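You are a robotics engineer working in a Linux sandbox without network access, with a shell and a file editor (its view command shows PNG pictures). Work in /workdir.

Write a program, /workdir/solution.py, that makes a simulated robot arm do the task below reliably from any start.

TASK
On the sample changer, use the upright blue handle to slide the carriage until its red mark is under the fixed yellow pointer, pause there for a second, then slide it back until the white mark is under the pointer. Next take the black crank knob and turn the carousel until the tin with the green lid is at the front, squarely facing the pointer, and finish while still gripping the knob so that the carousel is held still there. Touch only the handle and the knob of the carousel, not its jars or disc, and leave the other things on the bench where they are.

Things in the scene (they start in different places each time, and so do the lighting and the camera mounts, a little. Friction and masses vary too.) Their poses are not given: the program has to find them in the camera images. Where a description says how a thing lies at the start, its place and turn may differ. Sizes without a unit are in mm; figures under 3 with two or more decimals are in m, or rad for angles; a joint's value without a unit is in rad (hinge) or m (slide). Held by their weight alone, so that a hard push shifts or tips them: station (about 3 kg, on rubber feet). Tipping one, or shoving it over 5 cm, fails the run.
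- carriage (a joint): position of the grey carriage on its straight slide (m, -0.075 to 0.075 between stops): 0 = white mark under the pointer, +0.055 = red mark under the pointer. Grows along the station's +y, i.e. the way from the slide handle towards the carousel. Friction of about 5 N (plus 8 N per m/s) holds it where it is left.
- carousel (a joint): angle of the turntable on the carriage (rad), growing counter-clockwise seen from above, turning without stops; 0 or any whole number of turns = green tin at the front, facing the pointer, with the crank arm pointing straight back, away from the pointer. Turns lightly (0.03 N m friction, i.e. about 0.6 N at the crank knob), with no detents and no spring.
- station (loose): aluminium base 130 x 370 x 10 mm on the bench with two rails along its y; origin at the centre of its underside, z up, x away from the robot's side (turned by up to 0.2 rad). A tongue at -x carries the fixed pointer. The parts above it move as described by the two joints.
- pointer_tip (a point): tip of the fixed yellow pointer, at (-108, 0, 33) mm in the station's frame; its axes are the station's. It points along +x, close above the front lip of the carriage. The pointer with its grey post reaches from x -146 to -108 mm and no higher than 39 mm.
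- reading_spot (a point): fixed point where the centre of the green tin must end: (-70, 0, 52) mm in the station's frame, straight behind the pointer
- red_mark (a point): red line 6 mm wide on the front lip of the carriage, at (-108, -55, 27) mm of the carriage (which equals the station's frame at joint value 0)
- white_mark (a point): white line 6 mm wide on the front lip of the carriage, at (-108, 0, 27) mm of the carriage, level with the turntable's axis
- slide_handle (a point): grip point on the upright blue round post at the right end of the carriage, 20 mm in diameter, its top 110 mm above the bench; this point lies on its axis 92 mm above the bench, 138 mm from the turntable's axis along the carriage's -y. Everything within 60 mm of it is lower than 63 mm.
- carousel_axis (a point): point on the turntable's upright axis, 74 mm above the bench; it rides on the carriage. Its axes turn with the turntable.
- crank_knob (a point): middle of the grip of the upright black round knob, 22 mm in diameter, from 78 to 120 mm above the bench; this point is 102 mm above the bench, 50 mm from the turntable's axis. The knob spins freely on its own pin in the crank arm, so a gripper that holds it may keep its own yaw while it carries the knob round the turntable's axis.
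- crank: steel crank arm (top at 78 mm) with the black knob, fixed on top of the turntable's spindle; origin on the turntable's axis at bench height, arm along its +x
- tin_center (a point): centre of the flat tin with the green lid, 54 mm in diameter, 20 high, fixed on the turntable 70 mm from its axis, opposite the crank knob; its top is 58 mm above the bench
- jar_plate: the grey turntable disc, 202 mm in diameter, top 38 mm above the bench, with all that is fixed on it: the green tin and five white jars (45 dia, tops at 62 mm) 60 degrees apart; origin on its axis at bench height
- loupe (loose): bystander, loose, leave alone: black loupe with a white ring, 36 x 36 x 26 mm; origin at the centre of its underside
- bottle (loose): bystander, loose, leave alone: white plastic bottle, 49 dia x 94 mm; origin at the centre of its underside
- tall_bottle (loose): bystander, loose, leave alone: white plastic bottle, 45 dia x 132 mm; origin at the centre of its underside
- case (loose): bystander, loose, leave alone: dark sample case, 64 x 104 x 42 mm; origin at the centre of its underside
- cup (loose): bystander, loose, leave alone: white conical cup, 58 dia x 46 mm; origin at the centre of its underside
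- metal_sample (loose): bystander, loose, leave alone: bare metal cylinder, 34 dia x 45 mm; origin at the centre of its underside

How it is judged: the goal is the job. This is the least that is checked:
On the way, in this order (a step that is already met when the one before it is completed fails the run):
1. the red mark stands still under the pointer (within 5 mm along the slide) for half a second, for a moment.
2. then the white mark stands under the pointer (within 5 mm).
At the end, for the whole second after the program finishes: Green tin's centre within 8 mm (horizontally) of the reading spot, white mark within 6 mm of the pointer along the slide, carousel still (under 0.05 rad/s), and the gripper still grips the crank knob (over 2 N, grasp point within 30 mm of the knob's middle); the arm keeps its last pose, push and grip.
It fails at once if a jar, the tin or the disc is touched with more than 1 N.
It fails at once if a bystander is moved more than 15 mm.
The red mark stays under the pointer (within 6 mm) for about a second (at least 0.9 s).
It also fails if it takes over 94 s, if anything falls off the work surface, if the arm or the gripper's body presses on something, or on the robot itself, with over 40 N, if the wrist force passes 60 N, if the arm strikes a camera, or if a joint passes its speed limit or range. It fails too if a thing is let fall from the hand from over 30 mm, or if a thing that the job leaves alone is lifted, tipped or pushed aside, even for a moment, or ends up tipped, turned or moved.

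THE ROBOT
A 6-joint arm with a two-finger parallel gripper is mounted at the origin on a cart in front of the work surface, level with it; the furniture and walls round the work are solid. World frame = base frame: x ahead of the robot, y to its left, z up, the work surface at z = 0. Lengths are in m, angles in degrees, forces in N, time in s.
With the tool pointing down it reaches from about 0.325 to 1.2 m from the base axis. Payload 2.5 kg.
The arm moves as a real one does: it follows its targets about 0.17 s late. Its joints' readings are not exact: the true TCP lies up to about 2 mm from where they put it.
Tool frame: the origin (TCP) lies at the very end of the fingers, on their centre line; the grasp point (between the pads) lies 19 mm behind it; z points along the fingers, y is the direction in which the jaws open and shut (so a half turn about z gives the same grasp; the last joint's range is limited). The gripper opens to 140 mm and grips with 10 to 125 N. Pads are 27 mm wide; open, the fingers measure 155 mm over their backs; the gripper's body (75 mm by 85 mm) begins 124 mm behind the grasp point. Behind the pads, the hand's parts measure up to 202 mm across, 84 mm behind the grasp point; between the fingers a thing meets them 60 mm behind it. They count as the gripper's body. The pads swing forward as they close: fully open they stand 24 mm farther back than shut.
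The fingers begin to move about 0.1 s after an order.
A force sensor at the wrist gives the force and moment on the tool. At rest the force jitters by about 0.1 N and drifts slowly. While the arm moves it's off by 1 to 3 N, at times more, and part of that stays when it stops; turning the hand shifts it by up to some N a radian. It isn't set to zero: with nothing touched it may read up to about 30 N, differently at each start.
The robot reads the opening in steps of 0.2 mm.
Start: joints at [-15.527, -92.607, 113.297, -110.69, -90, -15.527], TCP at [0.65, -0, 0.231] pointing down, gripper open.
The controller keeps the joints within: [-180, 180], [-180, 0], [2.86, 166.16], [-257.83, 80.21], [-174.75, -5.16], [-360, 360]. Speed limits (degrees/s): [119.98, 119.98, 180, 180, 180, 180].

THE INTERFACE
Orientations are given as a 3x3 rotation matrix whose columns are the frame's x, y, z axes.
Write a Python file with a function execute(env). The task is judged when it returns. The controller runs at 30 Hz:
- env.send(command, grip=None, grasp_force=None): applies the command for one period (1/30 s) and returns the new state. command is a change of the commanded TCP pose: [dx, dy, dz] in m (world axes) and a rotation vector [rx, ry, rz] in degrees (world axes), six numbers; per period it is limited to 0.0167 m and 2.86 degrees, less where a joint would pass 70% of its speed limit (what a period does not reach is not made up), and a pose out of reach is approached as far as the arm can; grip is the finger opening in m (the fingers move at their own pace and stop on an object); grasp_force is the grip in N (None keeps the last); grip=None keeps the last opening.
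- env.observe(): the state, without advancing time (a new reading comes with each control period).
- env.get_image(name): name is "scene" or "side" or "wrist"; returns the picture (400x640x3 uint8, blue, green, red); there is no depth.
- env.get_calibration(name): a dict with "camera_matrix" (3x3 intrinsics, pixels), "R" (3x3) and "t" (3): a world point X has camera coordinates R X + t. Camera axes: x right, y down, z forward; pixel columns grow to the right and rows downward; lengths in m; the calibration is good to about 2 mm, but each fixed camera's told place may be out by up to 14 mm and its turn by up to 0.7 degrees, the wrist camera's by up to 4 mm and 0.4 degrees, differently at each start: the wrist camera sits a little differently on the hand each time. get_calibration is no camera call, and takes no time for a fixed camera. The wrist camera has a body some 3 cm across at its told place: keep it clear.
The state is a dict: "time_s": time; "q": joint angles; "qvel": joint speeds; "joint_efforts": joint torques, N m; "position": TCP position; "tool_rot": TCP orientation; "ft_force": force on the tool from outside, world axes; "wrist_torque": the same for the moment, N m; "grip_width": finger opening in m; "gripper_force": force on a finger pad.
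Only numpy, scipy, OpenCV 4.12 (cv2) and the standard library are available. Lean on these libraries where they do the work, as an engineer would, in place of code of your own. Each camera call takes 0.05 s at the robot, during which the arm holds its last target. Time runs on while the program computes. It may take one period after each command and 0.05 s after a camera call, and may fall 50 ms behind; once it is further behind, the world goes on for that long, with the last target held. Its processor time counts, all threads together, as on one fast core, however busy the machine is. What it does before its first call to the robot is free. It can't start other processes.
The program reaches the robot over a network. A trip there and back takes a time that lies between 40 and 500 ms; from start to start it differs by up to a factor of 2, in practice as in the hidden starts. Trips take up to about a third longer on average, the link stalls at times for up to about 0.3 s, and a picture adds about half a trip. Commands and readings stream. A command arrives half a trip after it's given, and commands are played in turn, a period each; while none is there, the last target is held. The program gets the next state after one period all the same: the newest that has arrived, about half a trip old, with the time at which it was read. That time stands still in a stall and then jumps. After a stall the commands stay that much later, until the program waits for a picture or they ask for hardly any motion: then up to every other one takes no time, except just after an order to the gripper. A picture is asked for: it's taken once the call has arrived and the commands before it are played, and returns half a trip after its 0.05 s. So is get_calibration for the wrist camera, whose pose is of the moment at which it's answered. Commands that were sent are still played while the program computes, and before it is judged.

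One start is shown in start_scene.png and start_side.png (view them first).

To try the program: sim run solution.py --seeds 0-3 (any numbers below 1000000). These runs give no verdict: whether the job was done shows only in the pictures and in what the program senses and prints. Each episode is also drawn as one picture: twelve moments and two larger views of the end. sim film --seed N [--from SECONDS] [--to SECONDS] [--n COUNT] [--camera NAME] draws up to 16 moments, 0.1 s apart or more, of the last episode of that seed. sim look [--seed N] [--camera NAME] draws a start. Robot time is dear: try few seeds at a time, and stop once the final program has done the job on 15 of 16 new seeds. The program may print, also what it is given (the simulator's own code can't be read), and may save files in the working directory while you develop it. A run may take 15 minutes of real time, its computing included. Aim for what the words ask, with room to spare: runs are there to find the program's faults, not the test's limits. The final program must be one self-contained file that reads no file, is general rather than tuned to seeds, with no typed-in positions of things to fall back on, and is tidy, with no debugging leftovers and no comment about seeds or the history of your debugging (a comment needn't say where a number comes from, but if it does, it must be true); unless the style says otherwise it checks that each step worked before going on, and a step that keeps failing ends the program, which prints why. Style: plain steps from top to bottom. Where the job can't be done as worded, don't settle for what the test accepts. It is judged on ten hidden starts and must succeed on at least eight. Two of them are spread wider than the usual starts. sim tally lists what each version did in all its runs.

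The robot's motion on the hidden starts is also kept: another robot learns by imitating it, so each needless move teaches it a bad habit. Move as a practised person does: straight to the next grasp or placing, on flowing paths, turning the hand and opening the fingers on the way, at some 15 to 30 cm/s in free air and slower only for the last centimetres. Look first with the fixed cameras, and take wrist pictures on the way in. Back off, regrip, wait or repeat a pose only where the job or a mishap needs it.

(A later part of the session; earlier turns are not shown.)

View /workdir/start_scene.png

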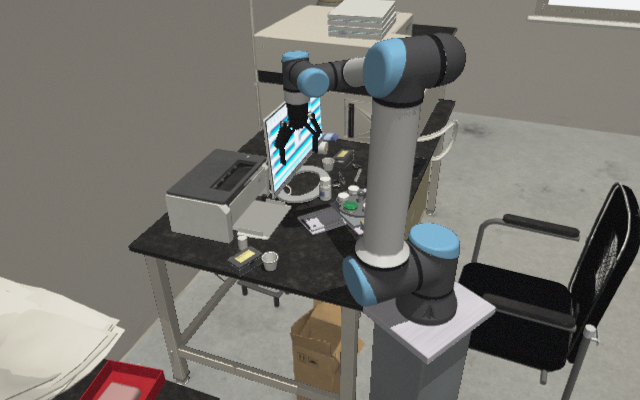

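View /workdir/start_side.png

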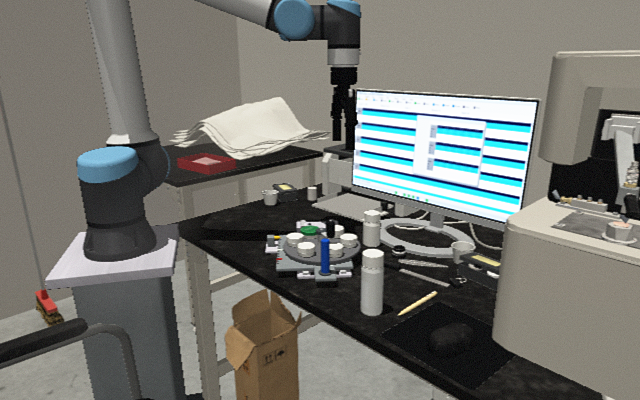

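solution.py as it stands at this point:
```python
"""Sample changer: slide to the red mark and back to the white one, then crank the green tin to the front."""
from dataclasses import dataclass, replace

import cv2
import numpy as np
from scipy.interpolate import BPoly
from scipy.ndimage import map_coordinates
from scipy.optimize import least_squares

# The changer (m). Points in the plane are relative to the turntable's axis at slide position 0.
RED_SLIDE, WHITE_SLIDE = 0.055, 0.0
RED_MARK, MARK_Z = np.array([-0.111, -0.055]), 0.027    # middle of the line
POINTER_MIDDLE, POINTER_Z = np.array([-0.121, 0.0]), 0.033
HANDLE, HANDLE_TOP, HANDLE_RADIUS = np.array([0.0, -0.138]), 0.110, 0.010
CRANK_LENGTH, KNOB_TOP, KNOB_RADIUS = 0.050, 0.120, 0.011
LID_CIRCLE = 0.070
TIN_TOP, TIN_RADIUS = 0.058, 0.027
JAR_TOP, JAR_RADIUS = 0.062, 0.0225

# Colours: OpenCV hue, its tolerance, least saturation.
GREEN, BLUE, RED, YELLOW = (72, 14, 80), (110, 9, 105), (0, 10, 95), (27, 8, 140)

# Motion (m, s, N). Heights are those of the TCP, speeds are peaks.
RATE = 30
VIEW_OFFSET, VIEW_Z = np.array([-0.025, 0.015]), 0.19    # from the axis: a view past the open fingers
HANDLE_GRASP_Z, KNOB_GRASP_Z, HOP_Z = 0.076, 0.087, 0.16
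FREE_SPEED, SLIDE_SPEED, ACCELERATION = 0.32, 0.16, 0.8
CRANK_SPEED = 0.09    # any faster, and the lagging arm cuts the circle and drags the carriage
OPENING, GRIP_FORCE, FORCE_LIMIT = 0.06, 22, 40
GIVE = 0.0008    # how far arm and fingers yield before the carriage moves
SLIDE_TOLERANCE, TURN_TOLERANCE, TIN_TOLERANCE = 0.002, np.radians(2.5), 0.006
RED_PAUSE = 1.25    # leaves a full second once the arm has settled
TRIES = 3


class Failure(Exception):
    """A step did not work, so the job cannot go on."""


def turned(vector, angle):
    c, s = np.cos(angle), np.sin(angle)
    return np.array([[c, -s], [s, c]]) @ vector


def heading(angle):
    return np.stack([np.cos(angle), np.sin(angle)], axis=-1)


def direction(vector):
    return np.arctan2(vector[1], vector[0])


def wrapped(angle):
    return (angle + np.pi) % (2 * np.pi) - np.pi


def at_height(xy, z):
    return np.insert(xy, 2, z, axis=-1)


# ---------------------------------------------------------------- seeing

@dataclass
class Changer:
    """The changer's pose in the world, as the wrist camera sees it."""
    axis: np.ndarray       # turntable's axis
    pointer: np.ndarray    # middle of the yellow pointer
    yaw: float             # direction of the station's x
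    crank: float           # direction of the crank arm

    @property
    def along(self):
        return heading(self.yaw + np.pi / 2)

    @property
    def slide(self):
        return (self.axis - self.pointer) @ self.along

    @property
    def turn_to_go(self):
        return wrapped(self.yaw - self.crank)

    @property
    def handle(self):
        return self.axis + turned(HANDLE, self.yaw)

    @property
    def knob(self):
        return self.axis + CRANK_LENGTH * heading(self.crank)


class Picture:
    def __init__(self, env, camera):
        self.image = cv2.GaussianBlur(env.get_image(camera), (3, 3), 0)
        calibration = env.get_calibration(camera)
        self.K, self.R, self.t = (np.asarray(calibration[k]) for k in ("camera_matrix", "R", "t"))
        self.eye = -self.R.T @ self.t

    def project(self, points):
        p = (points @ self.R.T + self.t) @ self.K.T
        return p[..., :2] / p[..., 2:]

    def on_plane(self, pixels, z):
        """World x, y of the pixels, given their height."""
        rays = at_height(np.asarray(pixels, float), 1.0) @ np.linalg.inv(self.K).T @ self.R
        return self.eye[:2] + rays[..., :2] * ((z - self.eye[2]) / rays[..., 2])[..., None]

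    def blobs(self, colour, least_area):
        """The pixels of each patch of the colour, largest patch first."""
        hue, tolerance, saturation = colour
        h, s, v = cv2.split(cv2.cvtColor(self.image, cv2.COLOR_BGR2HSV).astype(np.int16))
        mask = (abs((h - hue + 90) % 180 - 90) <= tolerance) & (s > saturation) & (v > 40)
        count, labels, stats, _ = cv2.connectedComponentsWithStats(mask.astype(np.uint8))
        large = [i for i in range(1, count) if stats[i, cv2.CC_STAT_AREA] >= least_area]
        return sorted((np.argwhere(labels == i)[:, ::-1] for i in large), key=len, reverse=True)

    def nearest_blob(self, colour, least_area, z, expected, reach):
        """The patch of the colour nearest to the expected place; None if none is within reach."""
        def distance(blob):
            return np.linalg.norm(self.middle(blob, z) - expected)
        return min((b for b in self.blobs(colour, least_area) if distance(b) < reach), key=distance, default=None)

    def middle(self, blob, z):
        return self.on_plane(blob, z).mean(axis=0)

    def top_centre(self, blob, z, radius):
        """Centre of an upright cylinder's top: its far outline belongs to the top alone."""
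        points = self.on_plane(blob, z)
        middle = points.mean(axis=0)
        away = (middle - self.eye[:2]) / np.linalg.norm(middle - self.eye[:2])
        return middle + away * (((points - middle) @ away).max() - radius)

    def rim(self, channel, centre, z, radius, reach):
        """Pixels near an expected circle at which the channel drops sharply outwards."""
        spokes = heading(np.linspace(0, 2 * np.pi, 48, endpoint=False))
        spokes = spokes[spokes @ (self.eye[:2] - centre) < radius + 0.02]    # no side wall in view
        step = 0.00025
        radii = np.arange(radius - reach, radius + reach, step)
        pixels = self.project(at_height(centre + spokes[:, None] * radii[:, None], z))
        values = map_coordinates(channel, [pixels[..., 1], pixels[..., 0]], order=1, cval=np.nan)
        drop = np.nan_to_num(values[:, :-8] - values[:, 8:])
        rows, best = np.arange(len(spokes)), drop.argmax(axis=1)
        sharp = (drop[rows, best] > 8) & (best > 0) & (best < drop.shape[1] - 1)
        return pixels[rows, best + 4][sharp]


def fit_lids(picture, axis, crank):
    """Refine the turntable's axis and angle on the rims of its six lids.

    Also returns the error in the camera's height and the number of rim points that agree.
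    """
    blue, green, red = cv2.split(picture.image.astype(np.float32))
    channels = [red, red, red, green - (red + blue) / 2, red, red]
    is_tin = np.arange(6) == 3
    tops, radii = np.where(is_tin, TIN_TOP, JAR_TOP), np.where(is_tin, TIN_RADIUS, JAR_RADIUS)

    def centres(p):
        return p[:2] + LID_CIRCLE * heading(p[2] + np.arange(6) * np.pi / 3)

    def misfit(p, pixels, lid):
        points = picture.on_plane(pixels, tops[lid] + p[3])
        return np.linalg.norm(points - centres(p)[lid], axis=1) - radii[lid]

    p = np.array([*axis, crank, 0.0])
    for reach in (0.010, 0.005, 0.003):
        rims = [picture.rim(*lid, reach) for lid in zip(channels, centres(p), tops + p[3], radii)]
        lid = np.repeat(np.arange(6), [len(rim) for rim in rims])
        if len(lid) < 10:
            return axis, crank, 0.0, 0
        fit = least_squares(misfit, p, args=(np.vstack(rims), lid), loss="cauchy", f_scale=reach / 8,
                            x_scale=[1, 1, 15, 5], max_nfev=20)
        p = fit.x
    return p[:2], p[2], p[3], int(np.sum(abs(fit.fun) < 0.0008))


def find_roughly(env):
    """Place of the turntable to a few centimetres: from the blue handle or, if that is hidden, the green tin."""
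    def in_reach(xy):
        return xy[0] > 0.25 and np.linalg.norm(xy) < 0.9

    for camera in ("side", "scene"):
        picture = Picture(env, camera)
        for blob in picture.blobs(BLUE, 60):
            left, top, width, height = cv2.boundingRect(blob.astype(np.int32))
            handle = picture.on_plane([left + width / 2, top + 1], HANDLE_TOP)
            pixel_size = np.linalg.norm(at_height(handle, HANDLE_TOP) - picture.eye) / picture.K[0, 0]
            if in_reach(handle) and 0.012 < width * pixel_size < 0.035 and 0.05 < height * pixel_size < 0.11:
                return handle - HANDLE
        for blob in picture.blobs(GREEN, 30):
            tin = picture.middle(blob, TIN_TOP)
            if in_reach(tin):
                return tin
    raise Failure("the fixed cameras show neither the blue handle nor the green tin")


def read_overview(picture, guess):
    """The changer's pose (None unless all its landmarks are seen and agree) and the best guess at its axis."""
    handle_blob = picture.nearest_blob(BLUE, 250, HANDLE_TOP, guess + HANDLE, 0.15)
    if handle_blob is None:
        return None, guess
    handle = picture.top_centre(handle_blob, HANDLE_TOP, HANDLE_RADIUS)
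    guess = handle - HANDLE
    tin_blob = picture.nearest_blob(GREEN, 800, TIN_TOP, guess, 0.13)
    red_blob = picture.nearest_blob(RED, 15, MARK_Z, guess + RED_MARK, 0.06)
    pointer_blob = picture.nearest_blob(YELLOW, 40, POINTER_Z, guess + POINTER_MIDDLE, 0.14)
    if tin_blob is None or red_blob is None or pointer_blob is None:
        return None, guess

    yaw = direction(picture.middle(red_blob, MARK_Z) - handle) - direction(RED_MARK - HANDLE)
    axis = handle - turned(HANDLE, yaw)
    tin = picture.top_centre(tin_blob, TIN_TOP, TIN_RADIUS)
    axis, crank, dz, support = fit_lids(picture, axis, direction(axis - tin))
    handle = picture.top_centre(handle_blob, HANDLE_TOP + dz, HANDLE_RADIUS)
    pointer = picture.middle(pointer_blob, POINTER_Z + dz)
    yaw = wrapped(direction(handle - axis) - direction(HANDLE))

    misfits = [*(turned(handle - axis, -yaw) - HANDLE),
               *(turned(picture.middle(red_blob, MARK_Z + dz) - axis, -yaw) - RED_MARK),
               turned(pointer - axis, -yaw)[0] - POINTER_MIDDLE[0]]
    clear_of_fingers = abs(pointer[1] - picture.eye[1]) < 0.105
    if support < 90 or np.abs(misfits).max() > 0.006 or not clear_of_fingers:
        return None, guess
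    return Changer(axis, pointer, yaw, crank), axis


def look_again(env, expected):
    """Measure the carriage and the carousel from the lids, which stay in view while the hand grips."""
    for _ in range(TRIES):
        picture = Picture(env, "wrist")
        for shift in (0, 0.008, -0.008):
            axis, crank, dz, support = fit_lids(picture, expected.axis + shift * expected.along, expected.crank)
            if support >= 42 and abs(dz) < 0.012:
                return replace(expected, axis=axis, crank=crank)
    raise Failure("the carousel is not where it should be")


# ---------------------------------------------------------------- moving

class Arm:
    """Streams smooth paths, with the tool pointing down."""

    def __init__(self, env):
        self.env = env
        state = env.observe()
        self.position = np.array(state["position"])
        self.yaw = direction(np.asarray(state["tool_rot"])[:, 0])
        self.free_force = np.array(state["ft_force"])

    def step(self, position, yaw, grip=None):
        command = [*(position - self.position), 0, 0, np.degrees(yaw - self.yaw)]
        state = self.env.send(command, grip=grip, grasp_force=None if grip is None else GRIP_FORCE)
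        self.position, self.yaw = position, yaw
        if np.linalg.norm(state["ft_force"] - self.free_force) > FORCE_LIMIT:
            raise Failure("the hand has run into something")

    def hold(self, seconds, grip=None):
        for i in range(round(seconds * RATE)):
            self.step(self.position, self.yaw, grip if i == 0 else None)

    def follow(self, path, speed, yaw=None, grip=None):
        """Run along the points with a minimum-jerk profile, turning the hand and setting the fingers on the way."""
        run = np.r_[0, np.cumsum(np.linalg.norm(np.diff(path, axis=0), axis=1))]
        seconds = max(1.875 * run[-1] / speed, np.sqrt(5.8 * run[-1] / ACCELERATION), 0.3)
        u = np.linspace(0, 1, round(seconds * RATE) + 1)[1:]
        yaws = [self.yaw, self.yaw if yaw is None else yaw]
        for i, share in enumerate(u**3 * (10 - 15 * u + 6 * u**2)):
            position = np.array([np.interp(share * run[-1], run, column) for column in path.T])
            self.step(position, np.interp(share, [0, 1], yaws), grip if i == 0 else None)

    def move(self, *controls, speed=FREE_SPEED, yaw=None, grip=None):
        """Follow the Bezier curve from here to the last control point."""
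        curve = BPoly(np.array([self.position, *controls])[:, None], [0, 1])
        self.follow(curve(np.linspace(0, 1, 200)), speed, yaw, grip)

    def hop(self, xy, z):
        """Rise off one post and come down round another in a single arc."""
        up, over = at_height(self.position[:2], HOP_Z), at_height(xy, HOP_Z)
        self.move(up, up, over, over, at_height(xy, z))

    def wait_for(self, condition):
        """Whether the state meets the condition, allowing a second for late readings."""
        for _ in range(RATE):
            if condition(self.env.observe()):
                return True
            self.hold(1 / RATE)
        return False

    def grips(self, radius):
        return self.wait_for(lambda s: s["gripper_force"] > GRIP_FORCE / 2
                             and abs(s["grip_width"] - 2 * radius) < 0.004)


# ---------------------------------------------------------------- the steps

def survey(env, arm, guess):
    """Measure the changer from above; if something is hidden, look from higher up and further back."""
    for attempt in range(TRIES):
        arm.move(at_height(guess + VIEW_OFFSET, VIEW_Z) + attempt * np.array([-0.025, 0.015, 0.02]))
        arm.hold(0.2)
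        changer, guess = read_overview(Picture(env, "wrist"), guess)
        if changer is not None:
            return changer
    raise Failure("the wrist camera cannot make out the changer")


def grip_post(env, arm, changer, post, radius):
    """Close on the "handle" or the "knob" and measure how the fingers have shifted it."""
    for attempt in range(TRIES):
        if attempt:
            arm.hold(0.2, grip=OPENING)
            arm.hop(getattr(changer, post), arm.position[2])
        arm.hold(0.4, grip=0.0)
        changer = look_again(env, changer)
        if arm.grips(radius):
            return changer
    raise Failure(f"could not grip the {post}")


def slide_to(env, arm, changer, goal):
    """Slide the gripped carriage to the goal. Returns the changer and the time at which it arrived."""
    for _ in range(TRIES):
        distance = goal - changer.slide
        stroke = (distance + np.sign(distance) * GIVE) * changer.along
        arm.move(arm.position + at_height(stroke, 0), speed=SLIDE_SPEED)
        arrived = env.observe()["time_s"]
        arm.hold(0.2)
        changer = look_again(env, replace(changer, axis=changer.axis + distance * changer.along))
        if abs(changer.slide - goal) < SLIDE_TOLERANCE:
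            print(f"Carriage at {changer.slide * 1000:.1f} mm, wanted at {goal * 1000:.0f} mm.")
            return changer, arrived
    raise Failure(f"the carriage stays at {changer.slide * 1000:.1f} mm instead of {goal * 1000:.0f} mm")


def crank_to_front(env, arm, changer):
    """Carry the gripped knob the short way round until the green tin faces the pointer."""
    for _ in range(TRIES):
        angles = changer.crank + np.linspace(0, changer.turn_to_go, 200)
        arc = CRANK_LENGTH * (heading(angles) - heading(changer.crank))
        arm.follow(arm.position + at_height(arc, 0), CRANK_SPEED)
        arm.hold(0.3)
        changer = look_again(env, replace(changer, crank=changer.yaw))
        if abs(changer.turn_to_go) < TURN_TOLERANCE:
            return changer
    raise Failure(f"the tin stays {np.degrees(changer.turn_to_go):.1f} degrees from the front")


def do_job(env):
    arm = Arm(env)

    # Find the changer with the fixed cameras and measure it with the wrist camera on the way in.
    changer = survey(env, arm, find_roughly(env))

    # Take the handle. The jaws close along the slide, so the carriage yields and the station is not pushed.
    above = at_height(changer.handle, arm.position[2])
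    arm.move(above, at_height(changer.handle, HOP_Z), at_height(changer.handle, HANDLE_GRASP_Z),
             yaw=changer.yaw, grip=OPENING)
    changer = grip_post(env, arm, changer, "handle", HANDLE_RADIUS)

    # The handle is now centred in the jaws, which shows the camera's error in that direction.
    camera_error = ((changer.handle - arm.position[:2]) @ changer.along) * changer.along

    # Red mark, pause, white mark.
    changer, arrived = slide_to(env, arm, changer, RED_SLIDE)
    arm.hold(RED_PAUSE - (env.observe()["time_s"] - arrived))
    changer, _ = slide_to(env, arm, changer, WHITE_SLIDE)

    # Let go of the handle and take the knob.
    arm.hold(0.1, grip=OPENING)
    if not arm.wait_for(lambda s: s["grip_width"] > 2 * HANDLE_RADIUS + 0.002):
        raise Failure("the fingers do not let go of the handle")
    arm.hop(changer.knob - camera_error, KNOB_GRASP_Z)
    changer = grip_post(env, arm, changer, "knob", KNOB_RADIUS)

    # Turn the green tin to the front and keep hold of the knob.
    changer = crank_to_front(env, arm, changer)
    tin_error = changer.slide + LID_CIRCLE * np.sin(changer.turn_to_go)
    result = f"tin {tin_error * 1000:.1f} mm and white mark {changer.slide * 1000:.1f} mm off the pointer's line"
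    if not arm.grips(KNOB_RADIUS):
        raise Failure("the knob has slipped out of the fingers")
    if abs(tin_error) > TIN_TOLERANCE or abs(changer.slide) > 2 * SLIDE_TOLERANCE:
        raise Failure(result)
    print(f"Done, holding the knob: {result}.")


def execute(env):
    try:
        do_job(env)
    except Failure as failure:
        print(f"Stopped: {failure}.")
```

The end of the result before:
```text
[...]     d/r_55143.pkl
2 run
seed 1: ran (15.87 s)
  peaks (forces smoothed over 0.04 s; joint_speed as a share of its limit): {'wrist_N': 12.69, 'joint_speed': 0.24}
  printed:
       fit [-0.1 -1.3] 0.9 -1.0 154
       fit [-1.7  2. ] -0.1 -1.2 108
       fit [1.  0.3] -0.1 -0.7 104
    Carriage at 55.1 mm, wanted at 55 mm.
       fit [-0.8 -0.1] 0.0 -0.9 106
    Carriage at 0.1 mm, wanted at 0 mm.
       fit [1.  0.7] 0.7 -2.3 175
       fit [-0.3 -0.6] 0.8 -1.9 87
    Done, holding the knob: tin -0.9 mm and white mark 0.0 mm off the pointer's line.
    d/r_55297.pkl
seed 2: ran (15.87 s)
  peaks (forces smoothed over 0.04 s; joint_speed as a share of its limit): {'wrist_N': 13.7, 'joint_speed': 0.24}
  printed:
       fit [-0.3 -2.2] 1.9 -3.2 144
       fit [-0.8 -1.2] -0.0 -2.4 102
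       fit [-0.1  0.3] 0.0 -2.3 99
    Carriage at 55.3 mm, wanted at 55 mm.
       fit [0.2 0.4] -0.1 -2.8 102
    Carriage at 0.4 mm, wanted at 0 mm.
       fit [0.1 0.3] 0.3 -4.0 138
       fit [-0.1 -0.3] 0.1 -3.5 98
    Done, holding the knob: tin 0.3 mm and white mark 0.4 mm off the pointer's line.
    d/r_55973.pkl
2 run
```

```bash
cd /workdir; sim run solution.py --seeds 100-107
```

```text
seed 100: ran (16.03 s)
  peaks (forces smoothed over 0.04 s; joint_speed as a share of its limit): {'wrist_N': 15.41, 'joint_speed': 0.26}
  printed:
    Carriage at 54.6 mm, wanted at 55 mm.
    Carriage at 0.3 mm, wanted at 0 mm.
    Done, holding the knob: tin 0.7 mm and white mark 0.5 mm off the pointer's line.
seed 101: ran (14.82 s)
  peaks (forces smoothed over 0.04 s; joint_speed as a share of its limit): {'wrist_N': 11.22, 'joint_speed': 0.26}
  printed:
    Carriage at 54.9 mm, wanted at 55 mm.
    Carriage at 0.1 mm, wanted at 0 mm.
    Done, holding the knob: tin 1.2 mm and white mark 0.4 mm off the pointer's line.
seed 102: ran (16.68 s)
  peaks (forces smoothed over 0.04 s; joint_speed as a share of its limit): {'wrist_N': 12.69, 'joint_speed': 0.21}
  printed:
    Carriage at 55.0 mm, wanted at 55 mm.
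    Carriage at 0.0 mm, wanted at 0 mm.
    Done, holding the knob: tin -0.9 mm and white mark -0.2 mm off the pointer's line.
seed 103: ran (17.82 s)
  peaks (forces smoothed over 0.04 s; joint_speed as a share of its limit): {'wrist_N': 12.73, 'joint_speed': 0.27}
  printed:
    Carriage at 54.8 mm, wanted at 55 mm.
    Carriage at 0.2 mm, wanted at 0 mm.
    Done, holding the knob: tin -0.2 mm and white mark 0.6 mm off the pointer's line.
seed 104: ran (16.09 s)
  peaks (forces smoothed over 0.04 s; joint_speed as a share of its limit): {'wrist_N': 10.71, 'joint_speed': 0.26}
  printed:
    Carriage at 55.2 mm, wanted at 55 mm.
    Carriage at 0.1 mm, wanted at 0 mm.
    Done, holding the knob: tin 0.6 mm and white mark 0.4 mm off the pointer's line.
seed 105: ran (16.88 s)
  peaks (forces smoothed over 0.04 s; joint_speed as a share of its limit): {'wrist_N': 10.41, 'joint_speed': 0.25}
  printed:
    Carriage at 55.3 mm, wanted at 55 mm.
    Carriage at 0.2 mm, wanted at 0 mm.
    Done, holding the knob: tin 0.3 mm and white mark 0.9 mm off the pointer's line.
seed 106: ran (15.2 s)
  peaks (forces smoothed over 0.04 s; joint_speed as a share of its limit): {'wrist_N': 16.91, 'joint_speed': 0.25}
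  printed:
    Carriage at 54.8 mm, wanted at 55 mm.
    Carriage at 0.4 mm, wanted at 0 mm.
    Done, holding the knob: tin 0.5 mm and white mark 0.8 mm off the pointer's line.
seed 107: ran (16.37 s)
  peaks (forces smoothed over 0.04 s; joint_speed as a share of its limit): {'wrist_N': 10.52, 'joint_speed': 0.26}
  printed:
    Carriage at 55.2 mm, wanted at 55 mm.
    Carriage at -0.2 mm, wanted at 0 mm.
    Done, holding the knob: tin -0.0 mm and white mark 0.4 mm off the pointer's line.
seed 100 drawn, picture: /workdir/pics/film_28_100.png
seed 101 drawn, picture: /workdir/pics/film_28_101.png
seed 102 drawn, picture: /workdir/pics/film_28_102.png
seed 103 drawn, picture: /workdir/pics/film_28_103.png
seed 104 drawn, picture: /workdir/pics/film_28_104.png
seed 105 drawn, picture: /workdir/pics/film_28_105.png
seed 106 drawn, picture: /workdir/pics/film_28_106.png
seed 107 drawn, picture: /workdir/pics/film_28_107.png
8 run
```

View /workdir/pics/film_28_106.png

```bash
cd /workdir; f=$(sim film --seed 106 --from 5.6 --to 8.6 --n 16 --camera side | grep -o '/workdir.*png'); cp $f m.png
```

View /workdir/m.png

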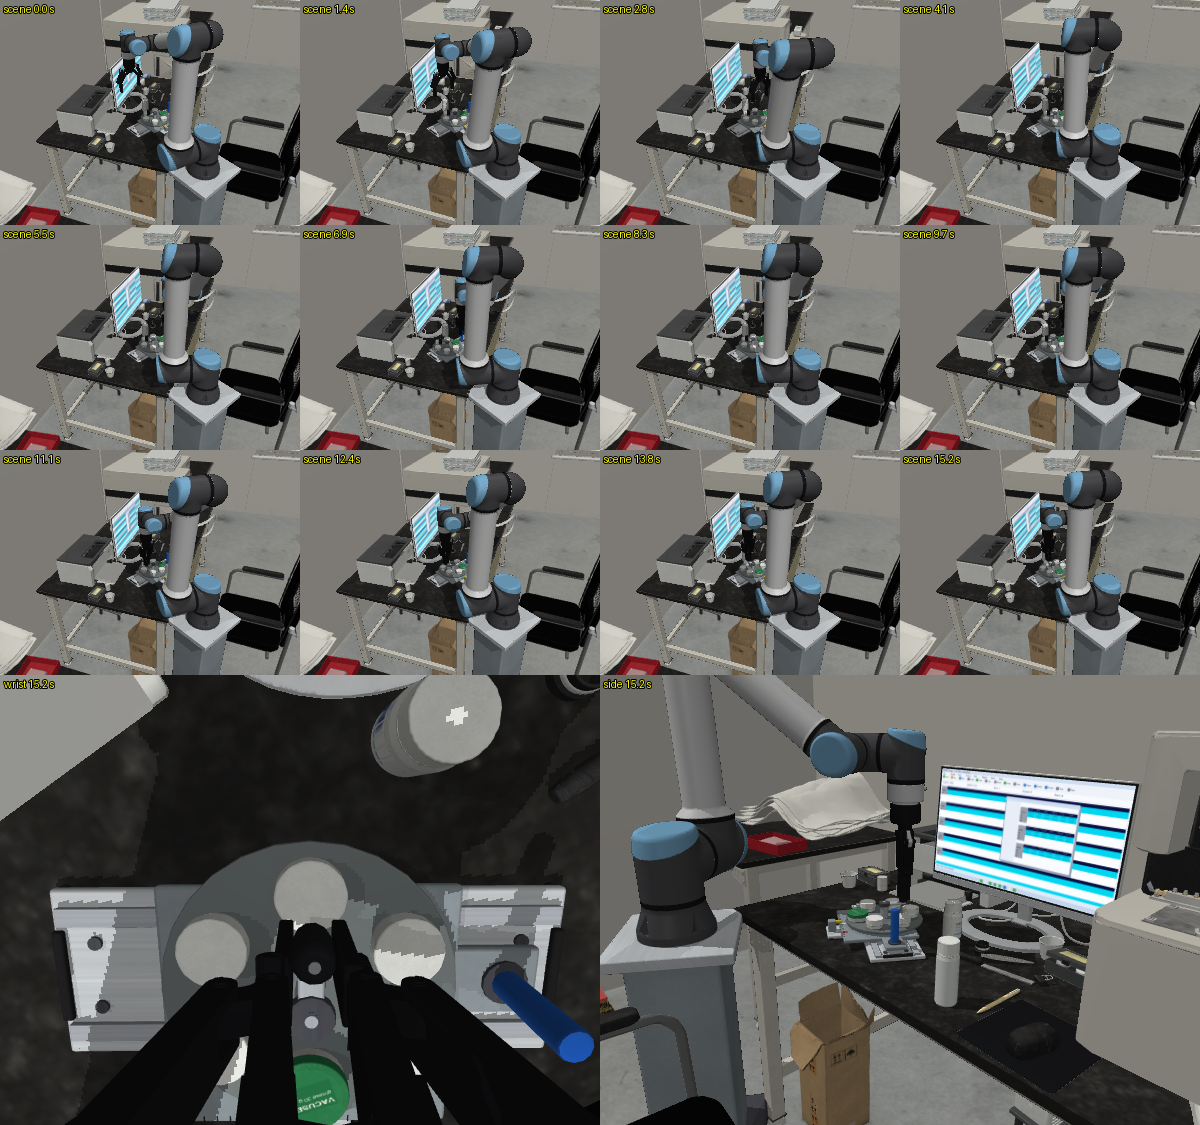

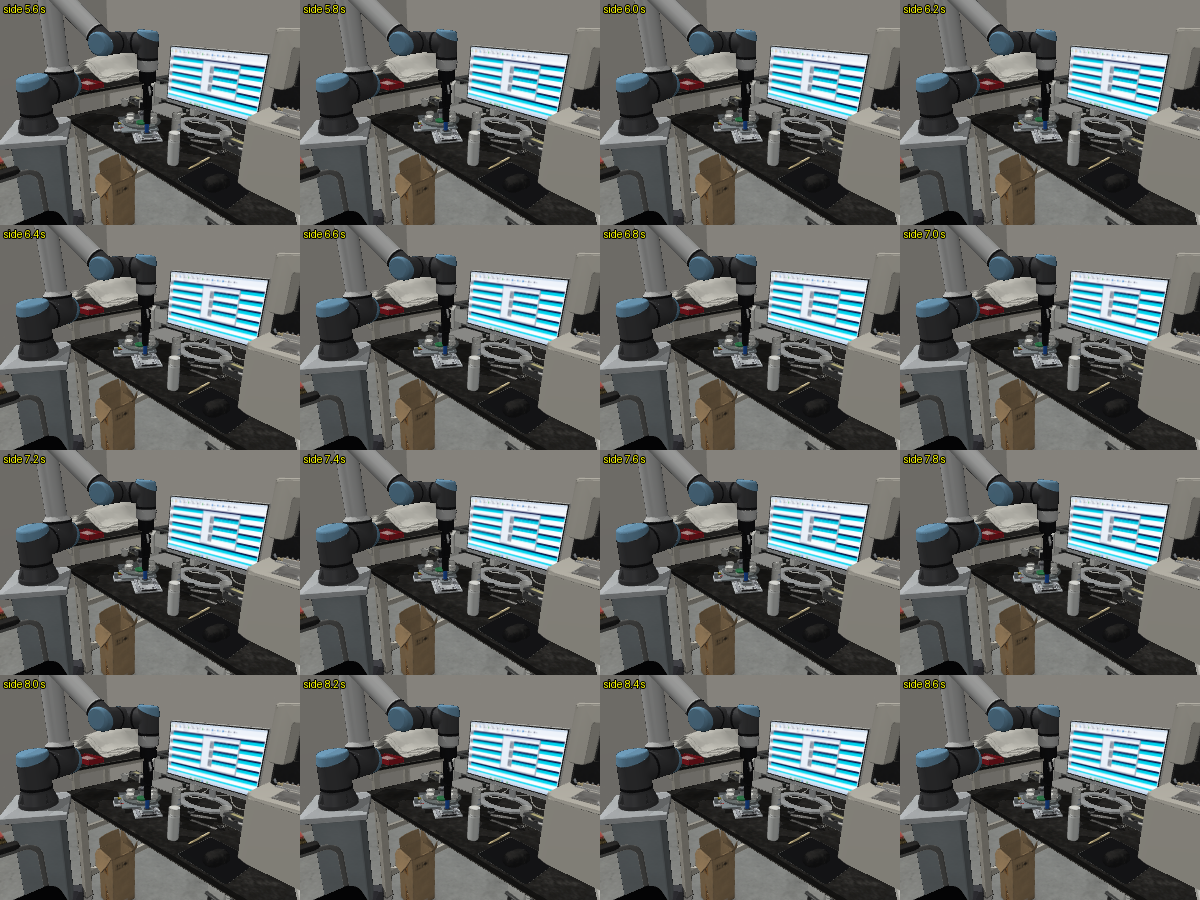

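```bash
cd /workdir; cat > t3.py <<'E'
from solution import *
import pickle,glob
class E:
    def __init__(s,i,c): s.i,s.c=i,c
    def get_image(s,n): return s.i
    def get_calibration(s,n): return s.c
rng=np.random.default_rng(0)
for f in sorted(glob.glob('d/r_*')):
    L=pickle.load(open(f,'rb'));S=L['s']
    t=np.array([s['time_s'] for s in S]);y=np.array([s['position'][1] for s in S]);g=np.array([s['grip_width']<.02 and s['position'][2]<.08 for s in S])
    print(f,'pause .5mm/5mm',[round(np.ptp(t[g&(y>y[g].max()-e)]),2) for e in (.0005,.005)],end=' ')
    for gain,off in ((1,0),(.55,0),(1.4,0),(.85,25),((.85,1,1.15),0),((1.15,1,.85),0)):
        m=lambda k:E(np.clip(L['im'][k]*np.array(gain)+off+rng.normal(0,3,(400,640,3)),0,255).astype(np.uint8),L['c'][k])
        try:
            gs=find_roughly(m(0));c,_=read_overview(Picture(m(1),'w'),gs)
            print('NONE' if c is None else '%.1f/%.1f/%.1f'%(c.slide*1e3,np.degrees(c.yaw),look_again(m(2),replace(c,axis=c.axis+.006*c.along)).slide*1e3),end='  ')
        except Failure as e: print('F:',e,end=' ')
    print()
E
python3 t3.py
```

```text
d/r_53344.pkl pause .5mm/5mm [np.float64(0.72), np.float64(0.83)] -65.8/-4.9/-67.5  -65.9/-4.9/-67.8  -65.8/-4.8/-68.1  -65.8/-4.9/-67.4  -65.7/-4.9/-67.5  -65.6/-4.9/-67.2  
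d/r_55143.pkl pause .5mm/5mm [np.float64(0.69), np.float64(0.79)] -15.3/-2.7/-16.9  -15.3/-2.7/-16.9  -15.6/-2.6/-16.9  -15.5/-2.6/-17.1  -15.6/-2.6/-17.2  -15.2/-2.8/-16.8  
d/r_55297.pkl pause .5mm/5mm [np.float64(0.9), np.float64(1.56)] -52.9/11.0/-50.7  -53.0/11.0/-50.8  -52.9/11.2/-50.3  -53.8/11.4/-51.7  -53.9/11.5/-51.6  -45.7/7.6/-43.6  
d/r_55973.pkl pause .5mm/5mm [np.float64(0.81), np.float64(0.92)] -35.8/-9.4/-37.0  -37.3/-8.7/-38.5  -36.2/-9.2/-37.2  -35.9/-9.3/-37.1  -35.9/-9.3/-37.0  -35.5/-9.5/-36.7  
d/r_56198.pkl pause .5mm/5mm [np.float64(0.93), np.float64(1.58)] -36.3/-9.2/-37.2  -36.2/-9.2/-37.0  -35.9/-9.2/-36.7  -36.9/-9.0/-37.6  -36.9/-9.0/-37.7  -36.3/-9.3/-37.1  
d/r_56214.pkl pause .5mm/5mm [np.float64(0.77), np.float64(0.85)] -64.0/2.1/-64.4  -63.9/2.1/-64.4  -63.9/2.1/-63.9  -64.0/2.1/-64.4  -63.8/2.2/-64.1  -63.7/2.0/-64.1
```

```bash
cd /workdir; python3 - <<'E'
v=open('solution.py').read()
a=v.index("    yaw = wrapped(direction(handle - axis)"); b=v.index("    clear_of_fingers =")
v=v[:a]+'''    red = picture.middle(red_blob, MARK_Z + dz)

    # The red line's sideways offset from the axis gives the yaw, even if a jar hides part of its length.
    yaw = wrapped(direction(axis - red) + np.arcsin(RED_MARK[1] / np.linalg.norm(axis - red)))

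    misfits = [*(turned(handle - axis, -yaw) - HANDLE),
               turned(red - axis, -yaw)[0] - RED_MARK[0],
               turned(pointer - axis, -yaw)[0] - POINTER_MIDDLE[0]]
'''+v[b:]
v=v.replace("max() > 0.006","max() > 0.008")
open('solution.py','w').write(v)
E
python3 t3.py | sed 's/pause.*\]//'; python3 - <<'E'
import pickle,glob,numpy as np
# dwell = time between the half-way points of the two strokes, less half of each stroke's duration
for f in sorted(glob.glob('/workdir/d/r_*')):
    S=[s for s in pickle.load(open(f,'rb'))['s'] if s['grip_width']<.02 and s['position'][2]<.08]
    t=np.array([s['time_s'] for s in S]);P=np.array([s['position'] for s in S]);k=P[:,1].argmax();d=np.linalg.norm(P-P[k],axis=1)
    T=lambda x:round(max(1.875*x/.16,(5.8*x/.8)**.5)*30)/30
    print(round(np.interp(d[-1]/2,d[k:],t[k:])-np.interp(-d[0]/2,-d[:k],t[:k])-T(d[0])/2-T(d[-1])/2,2))
E
```

```text
d/r_53344.pkl  -66.0/-4.8/-67.7  -66.0/-4.8/-67.9  -65.2/-5.1/-67.5  -66.1/-4.7/-67.7  -65.9/-4.8/-67.7  -66.0/-4.7/-67.7  
d/r_55143.pkl  -15.9/-2.4/-17.5  -15.9/-2.4/-17.5  -15.6/-2.7/-16.9  -16.1/-2.4/-17.7  -16.2/-2.3/-17.8  -16.2/-2.3/-17.8  
d/r_55297.pkl  -51.7/10.4/-49.5  -51.6/10.3/-49.5  -50.9/10.2/-48.2  -51.9/10.4/-49.8  -51.5/10.4/-49.2  -51.8/10.4/-49.7  
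d/r_55973.pkl  -36.5/-9.0/-37.8  -36.5/-9.0/-37.8  -36.2/-9.2/-37.1  -36.6/-9.0/-37.8  -36.4/-9.0/-37.6  -36.4/-9.0/-37.7  
d/r_56198.pkl  -36.7/-9.0/-37.5  -36.8/-9.0/-37.6  -36.3/-9.0/-37.1  -36.8/-9.0/-37.6  -36.8/-9.0/-37.7  -36.9/-9.0/-37.7  
d/r_56214.pkl  -64.1/2.2/-64.5  -64.0/2.1/-64.5  -64.1/2.2/-64.0  -64.0/2.1/-64.4  -63.5/2.1/-63.9  -64.2/2.3/-64.5  
1.23
1.28
1.27
1.27
1.29
1.24
```

```bash
cd /workdir; sim run solution.py --seeds 200-207 > a.log; grep -v -e drawn -e printed a.log | sed 's/peaks.*limit)//'; if [ $(grep -c Done a.log) = 8 ]; then sim run solution.py --seeds 208-215 > b.log; grep -v -e drawn -e printed b.log| sed 's/peaks.*limit)//'; fi
python3 -c "
import cv2,numpy as np,re
F=re.findall(r'/workdir\S+png',open('a.log').read()+open('b.log').read())
I=[cv2.imread(f) for f in F];I=[np.hstack([cv2.resize(i[675:,:600],(320,240),interpolation=3),i[820:1060,790:1030]]) for i in I]
cv2.imwrite('m.png',np.vstack([np.hstack(I[k:k+4]) for k in range(0,16,4)]))"
```

View /workdir/m.png

```text
seed 200: ran (17.22 s)
  : {'wrist_N': 12.17, 'joint_speed': 0.26}
    Carriage at 55.0 mm, wanted at 55 mm.
    Carriage at 0.3 mm, wanted at 0 mm.
    Done, holding the knob: tin 0.7 mm and white mark 1.1 mm off the pointer's line.
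seed 201: ran (16.6 s)
  : {'wrist_N': 12.19, 'joint_speed': 0.21}
    Carriage at 54.9 mm, wanted at 55 mm.
    Carriage at 0.3 mm, wanted at 0 mm.
    Done, holding the knob: tin 1.3 mm and white mark 0.8 mm off the pointer's line.
seed 202: ran (17.0 s)
  : {'wrist_N': 13.16, 'joint_speed': 0.25}
    Carriage at 55.1 mm, wanted at 55 mm.
    Carriage at -0.1 mm, wanted at 0 mm.
    Done, holding the knob: tin -1.3 mm and white mark -0.4 mm off the pointer's line.
seed 203: ran (16.21 s)
  : {'wrist_N': 9.41, 'joint_speed': 0.26}
    Carriage at 55.1 mm, wanted at 55 mm.
    Carriage at -0.1 mm, wanted at 0 mm.
    Done, holding the knob: tin 0.8 mm and white mark 0.2 mm off the pointer's line.
seed 204: ran (15.76 s)
  : {'wrist_N': 11.26, 'joint_speed': 0.25}
    Carriage at 55.4 mm, wanted at 55 mm.
    Carriage at 0.5 mm, wanted at 0 mm.
    Done, holding the knob: tin -0.9 mm and white mark 0.7 mm off the pointer's line.
seed 205: ran (15.27 s)
  : {'wrist_N': 10.85, 'joint_speed': 0.26}
    Carriage at 55.3 mm, wanted at 55 mm.
    Carriage at -0.0 mm, wanted at 0 mm.
    Done, holding the knob: tin 0.3 mm and white mark 0.5 mm off the pointer's line.
seed 206: ran (15.82 s)
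  : {'wrist_N': 11.02, 'joint_speed': 0.25}
    Carriage at 55.2 mm, wanted at 55 mm.
    Carriage at -0.0 mm, wanted at 0 mm.
    Done, holding the knob: tin -0.6 mm and white mark -0.0 mm off the pointer's line.
seed 207: ran (17.7 s)
  : {'wrist_N': 15.91, 'joint_speed': 0.25}
    Carriage at 55.1 mm, wanted at 55 mm.
    Carriage at -0.0 mm, wanted at 0 mm.
    Done, holding the knob: tin -0.5 mm and white mark 0.4 mm off the pointer's line.
8 run
seed 208: ran (14.61 s, 0.05 s of it while the program computed)
  : {'wrist_N': 10.6, 'joint_speed': 0.23}
    Carriage at 55.3 mm, wanted at 55 mm.
    Carriage at 0.2 mm, wanted at 0 mm.
    Done, holding the knob: tin 1.5 mm and white mark 0.9 mm off the pointer's line.
seed 209: ran (15.71 s)
  : {'wrist_N': 9.84, 'joint_speed': 0.25}
    Carriage at 55.2 mm, wanted at 55 mm.
    Carriage at -0.1 mm, wanted at 0 mm.
    Done, holding the knob: tin 0.4 mm and white mark 0.4 mm off the pointer's line.
seed 210: ran (17.24 s)
  : {'wrist_N': 9.69, 'joint_speed': 0.24}
    Carriage at 55.1 mm, wanted at 55 mm.
    Carriage at -0.1 mm, wanted at 0 mm.
    Done, holding the knob: tin -1.1 mm and white mark -0.4 mm off the pointer's line.
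seed 211: ran (16.52 s)
  : {'wrist_N': 14.58, 'joint_speed': 0.21}
    Carriage at 55.2 mm, wanted at 55 mm.
    Carriage at 0.0 mm, wanted at 0 mm.
    Done, holding the knob: tin 0.7 mm and white mark 0.5 mm off the pointer's line.
seed 212: ran (16.22 s)
  : {'wrist_N': 14.51, 'joint_speed': 0.24}
    Carriage at 55.5 mm, wanted at 55 mm.
    Carriage at -0.1 mm, wanted at 0 mm.
    Done, holding the knob: tin 0.4 mm and white mark 0.7 mm off the pointer's line.
seed 213: ran (16.15 s)
  : {'wrist_N': 13.66, 'joint_speed': 0.23}
    Carriage at 54.9 mm, wanted at 55 mm.
    Carriage at 0.3 mm, wanted at 0 mm.
    Done, holding the knob: tin 1.5 mm and white mark 0.6 mm off the pointer's line.
seed 214: ran (15.57 s)
  : {'wrist_N': 11.02, 'joint_speed': 0.25}
    Carriage at 55.4 mm, wanted at 55 mm.
    Carriage at -0.2 mm, wanted at 0 mm.
    Done, holding the knob: tin 1.6 mm and white mark 0.5 mm off the pointer's line.
seed 215: ran (16.29 s)
  : {'wrist_N': 10.42, 'joint_speed': 0.24}
    Carriage at 55.3 mm, wanted at 55 mm.
    Carriage at 0.1 mm, wanted at 0 mm.
    Done, holding the knob: tin 0.3 mm and white mark 0.9 mm off the pointer's line.
8 run
```

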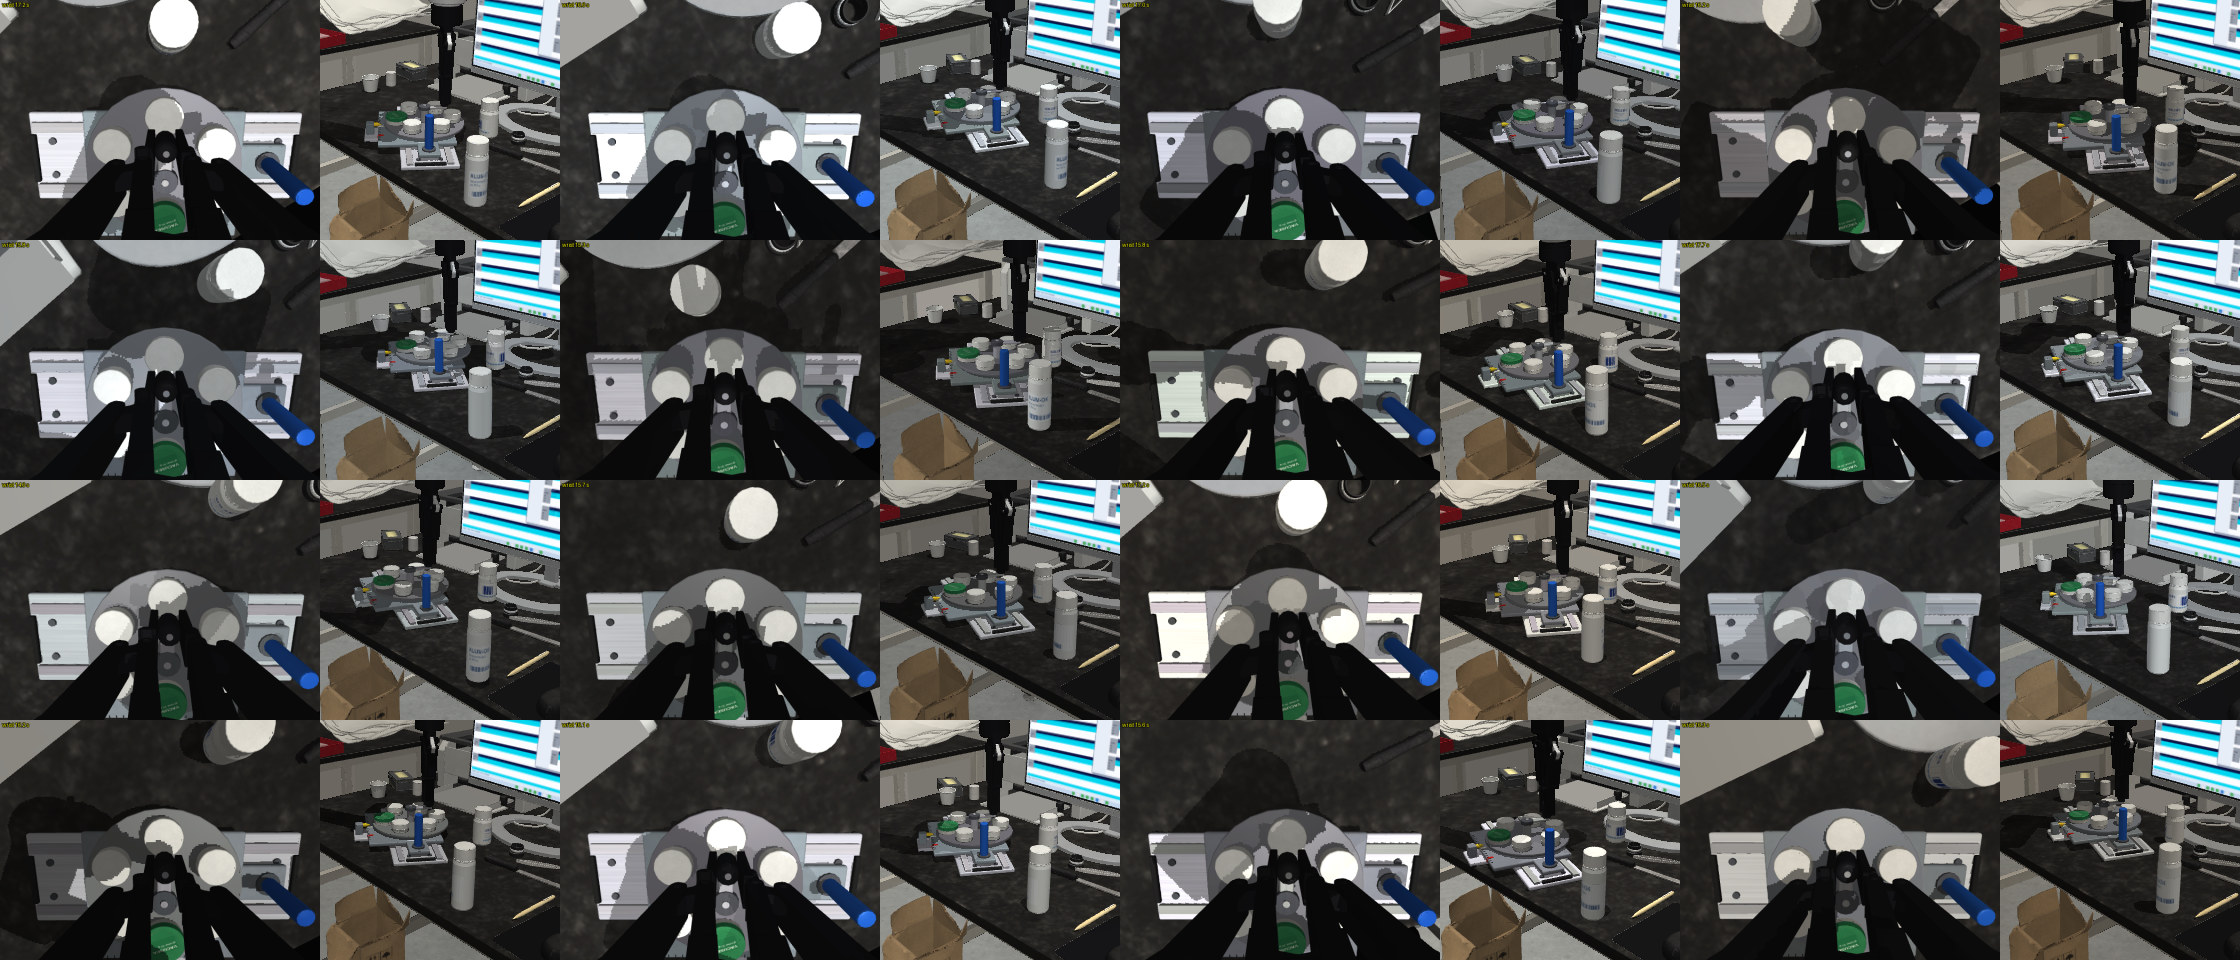

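```bash
cd /workdir; sim tally; rm -rf d p[0-4].py t[1-3].py vision.txt motion.txt dev.txt a.log b.log m.png __pycache__; ls; sed -n 1,35p solution.py; grep -n -i -e seed -e pickle -e 'open(' solution.py
```

```text
version 1, p0.py: 1 runs, on seeds 0; peak wrist force 0 N, highest fall 0 mm, largest shift of a thing to be left alone 0 mm
version 2, p1.py: 4 runs, on seeds 0-3; peak wrist force 1 N, highest fall 0 mm, largest shift of a thing to be left alone 0 mm
version 3, p2.py: 2 runs, on seeds 0-1; peak wrist force 15 N, highest fall 0 mm, largest shift of a thing to be left alone 0 mm
version 4, p3.py: 5 runs, on seeds 2-6; peak wrist force 15 N, highest fall 0 mm, largest shift of a thing to be left alone 0 mm
version 5, p3.py: 4 runs, on seeds 3-6; peak wrist force 15 N, highest fall 0 mm, largest shift of a thing to be left alone 0 mm
version 6, p3.py: 2 runs, on seeds 4,6; peak wrist force 12 N, highest fall 0 mm, largest shift of a thing to be left alone 0 mm
version 7, p4.py: 2 runs, on seeds 1-2; peak wrist force 14 N, highest fall 0 mm, largest shift of a thing to be left alone 0 mm
version 8, solution.py: 8 runs, on seeds 100-107; peak wrist force 17 N, highest fall 0 mm, largest shift of a thing to be left alone 0 mm
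version 9, solution.py as it stands: 16 runs, on seeds 200-215; peak wrist force 16 N, highest fall 0 mm, largest shift of a thing to be left alone 0 mm
pics
solution.py
start_scene.png
start_side.png
"""Sample changer: slide to the red mark and back to the white one, then crank the green tin to the front."""
from dataclasses import dataclass, replace

import cv2
import numpy as np
from scipy.interpolate import BPoly
from scipy.ndimage import map_coordinates
from scipy.optimize import least_squares

# The changer (m). Points in the plane are relative to the turntable's axis at slide position 0.
RED_SLIDE, WHITE_SLIDE = 0.055, 0.0
RED_MARK, MARK_Z = np.array([-0.111, -0.055]), 0.027    # middle of the line
POINTER_MIDDLE, POINTER_Z = np.array([-0.121, 0.0]), 0.033
HANDLE, HANDLE_TOP, HANDLE_RADIUS = np.array([0.0, -0.138]), 0.110, 0.010
CRANK_LENGTH, KNOB_TOP, KNOB_RADIUS = 0.050, 0.120, 0.011
LID_CIRCLE = 0.070
TIN_TOP, TIN_RADIUS = 0.058, 0.027
JAR_TOP, JAR_RADIUS = 0.062, 0.0225

# Colours: OpenCV hue, its tolerance, least saturation.
GREEN, BLUE, RED, YELLOW = (72, 14, 80), (110, 9, 105), (0, 10, 95), (27, 8, 140)

# Motion (m, s, N). Heights are those of the TCP, speeds are peaks.
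RATE = 30
VIEW_OFFSET, VIEW_Z = np.array([-0.025, 0.015]), 0.19    # from the axis: a view past the open fingers
HANDLE_GRASP_Z, KNOB_GRASP_Z, HOP_Z = 0.076, 0.087, 0.16
FREE_SPEED, SLIDE_SPEED, ACCELERATION = 0.32, 0.16, 0.8
CRANK_SPEED = 0.09    # any faster, and the lagging arm cuts the circle and drags the carriage
OPENING, GRIP_FORCE, FORCE_LIMIT = 0.06, 22, 40
GIVE = 0.0008    # how far arm and fingers yield before the carriage moves
SLIDE_TOLERANCE, TURN_TOLERANCE, TIN_TOLERANCE = 0.002, np.radians(2.5), 0.006
RED_PAUSE = 1.25    # leaves a full second once the arm has settled
TRIES = 3
```

```bash
cd /workdir; grep -c KNOB_TOP solution.py; sed -i 's/CRANK_LENGTH, KNOB_TOP, KNOB_RADIUS = 0.050, 0.120, 0.011/CRANK_LENGTH, KNOB_RADIUS = 0.050, 0.011/' solution.py; grep -c KNOB_TOP solution.py; python3 -B -c "import solution as s; print(s.CRANK_LENGTH, s.KNOB_RADIUS)"
```

```text
1
0
0.05 0.011
```

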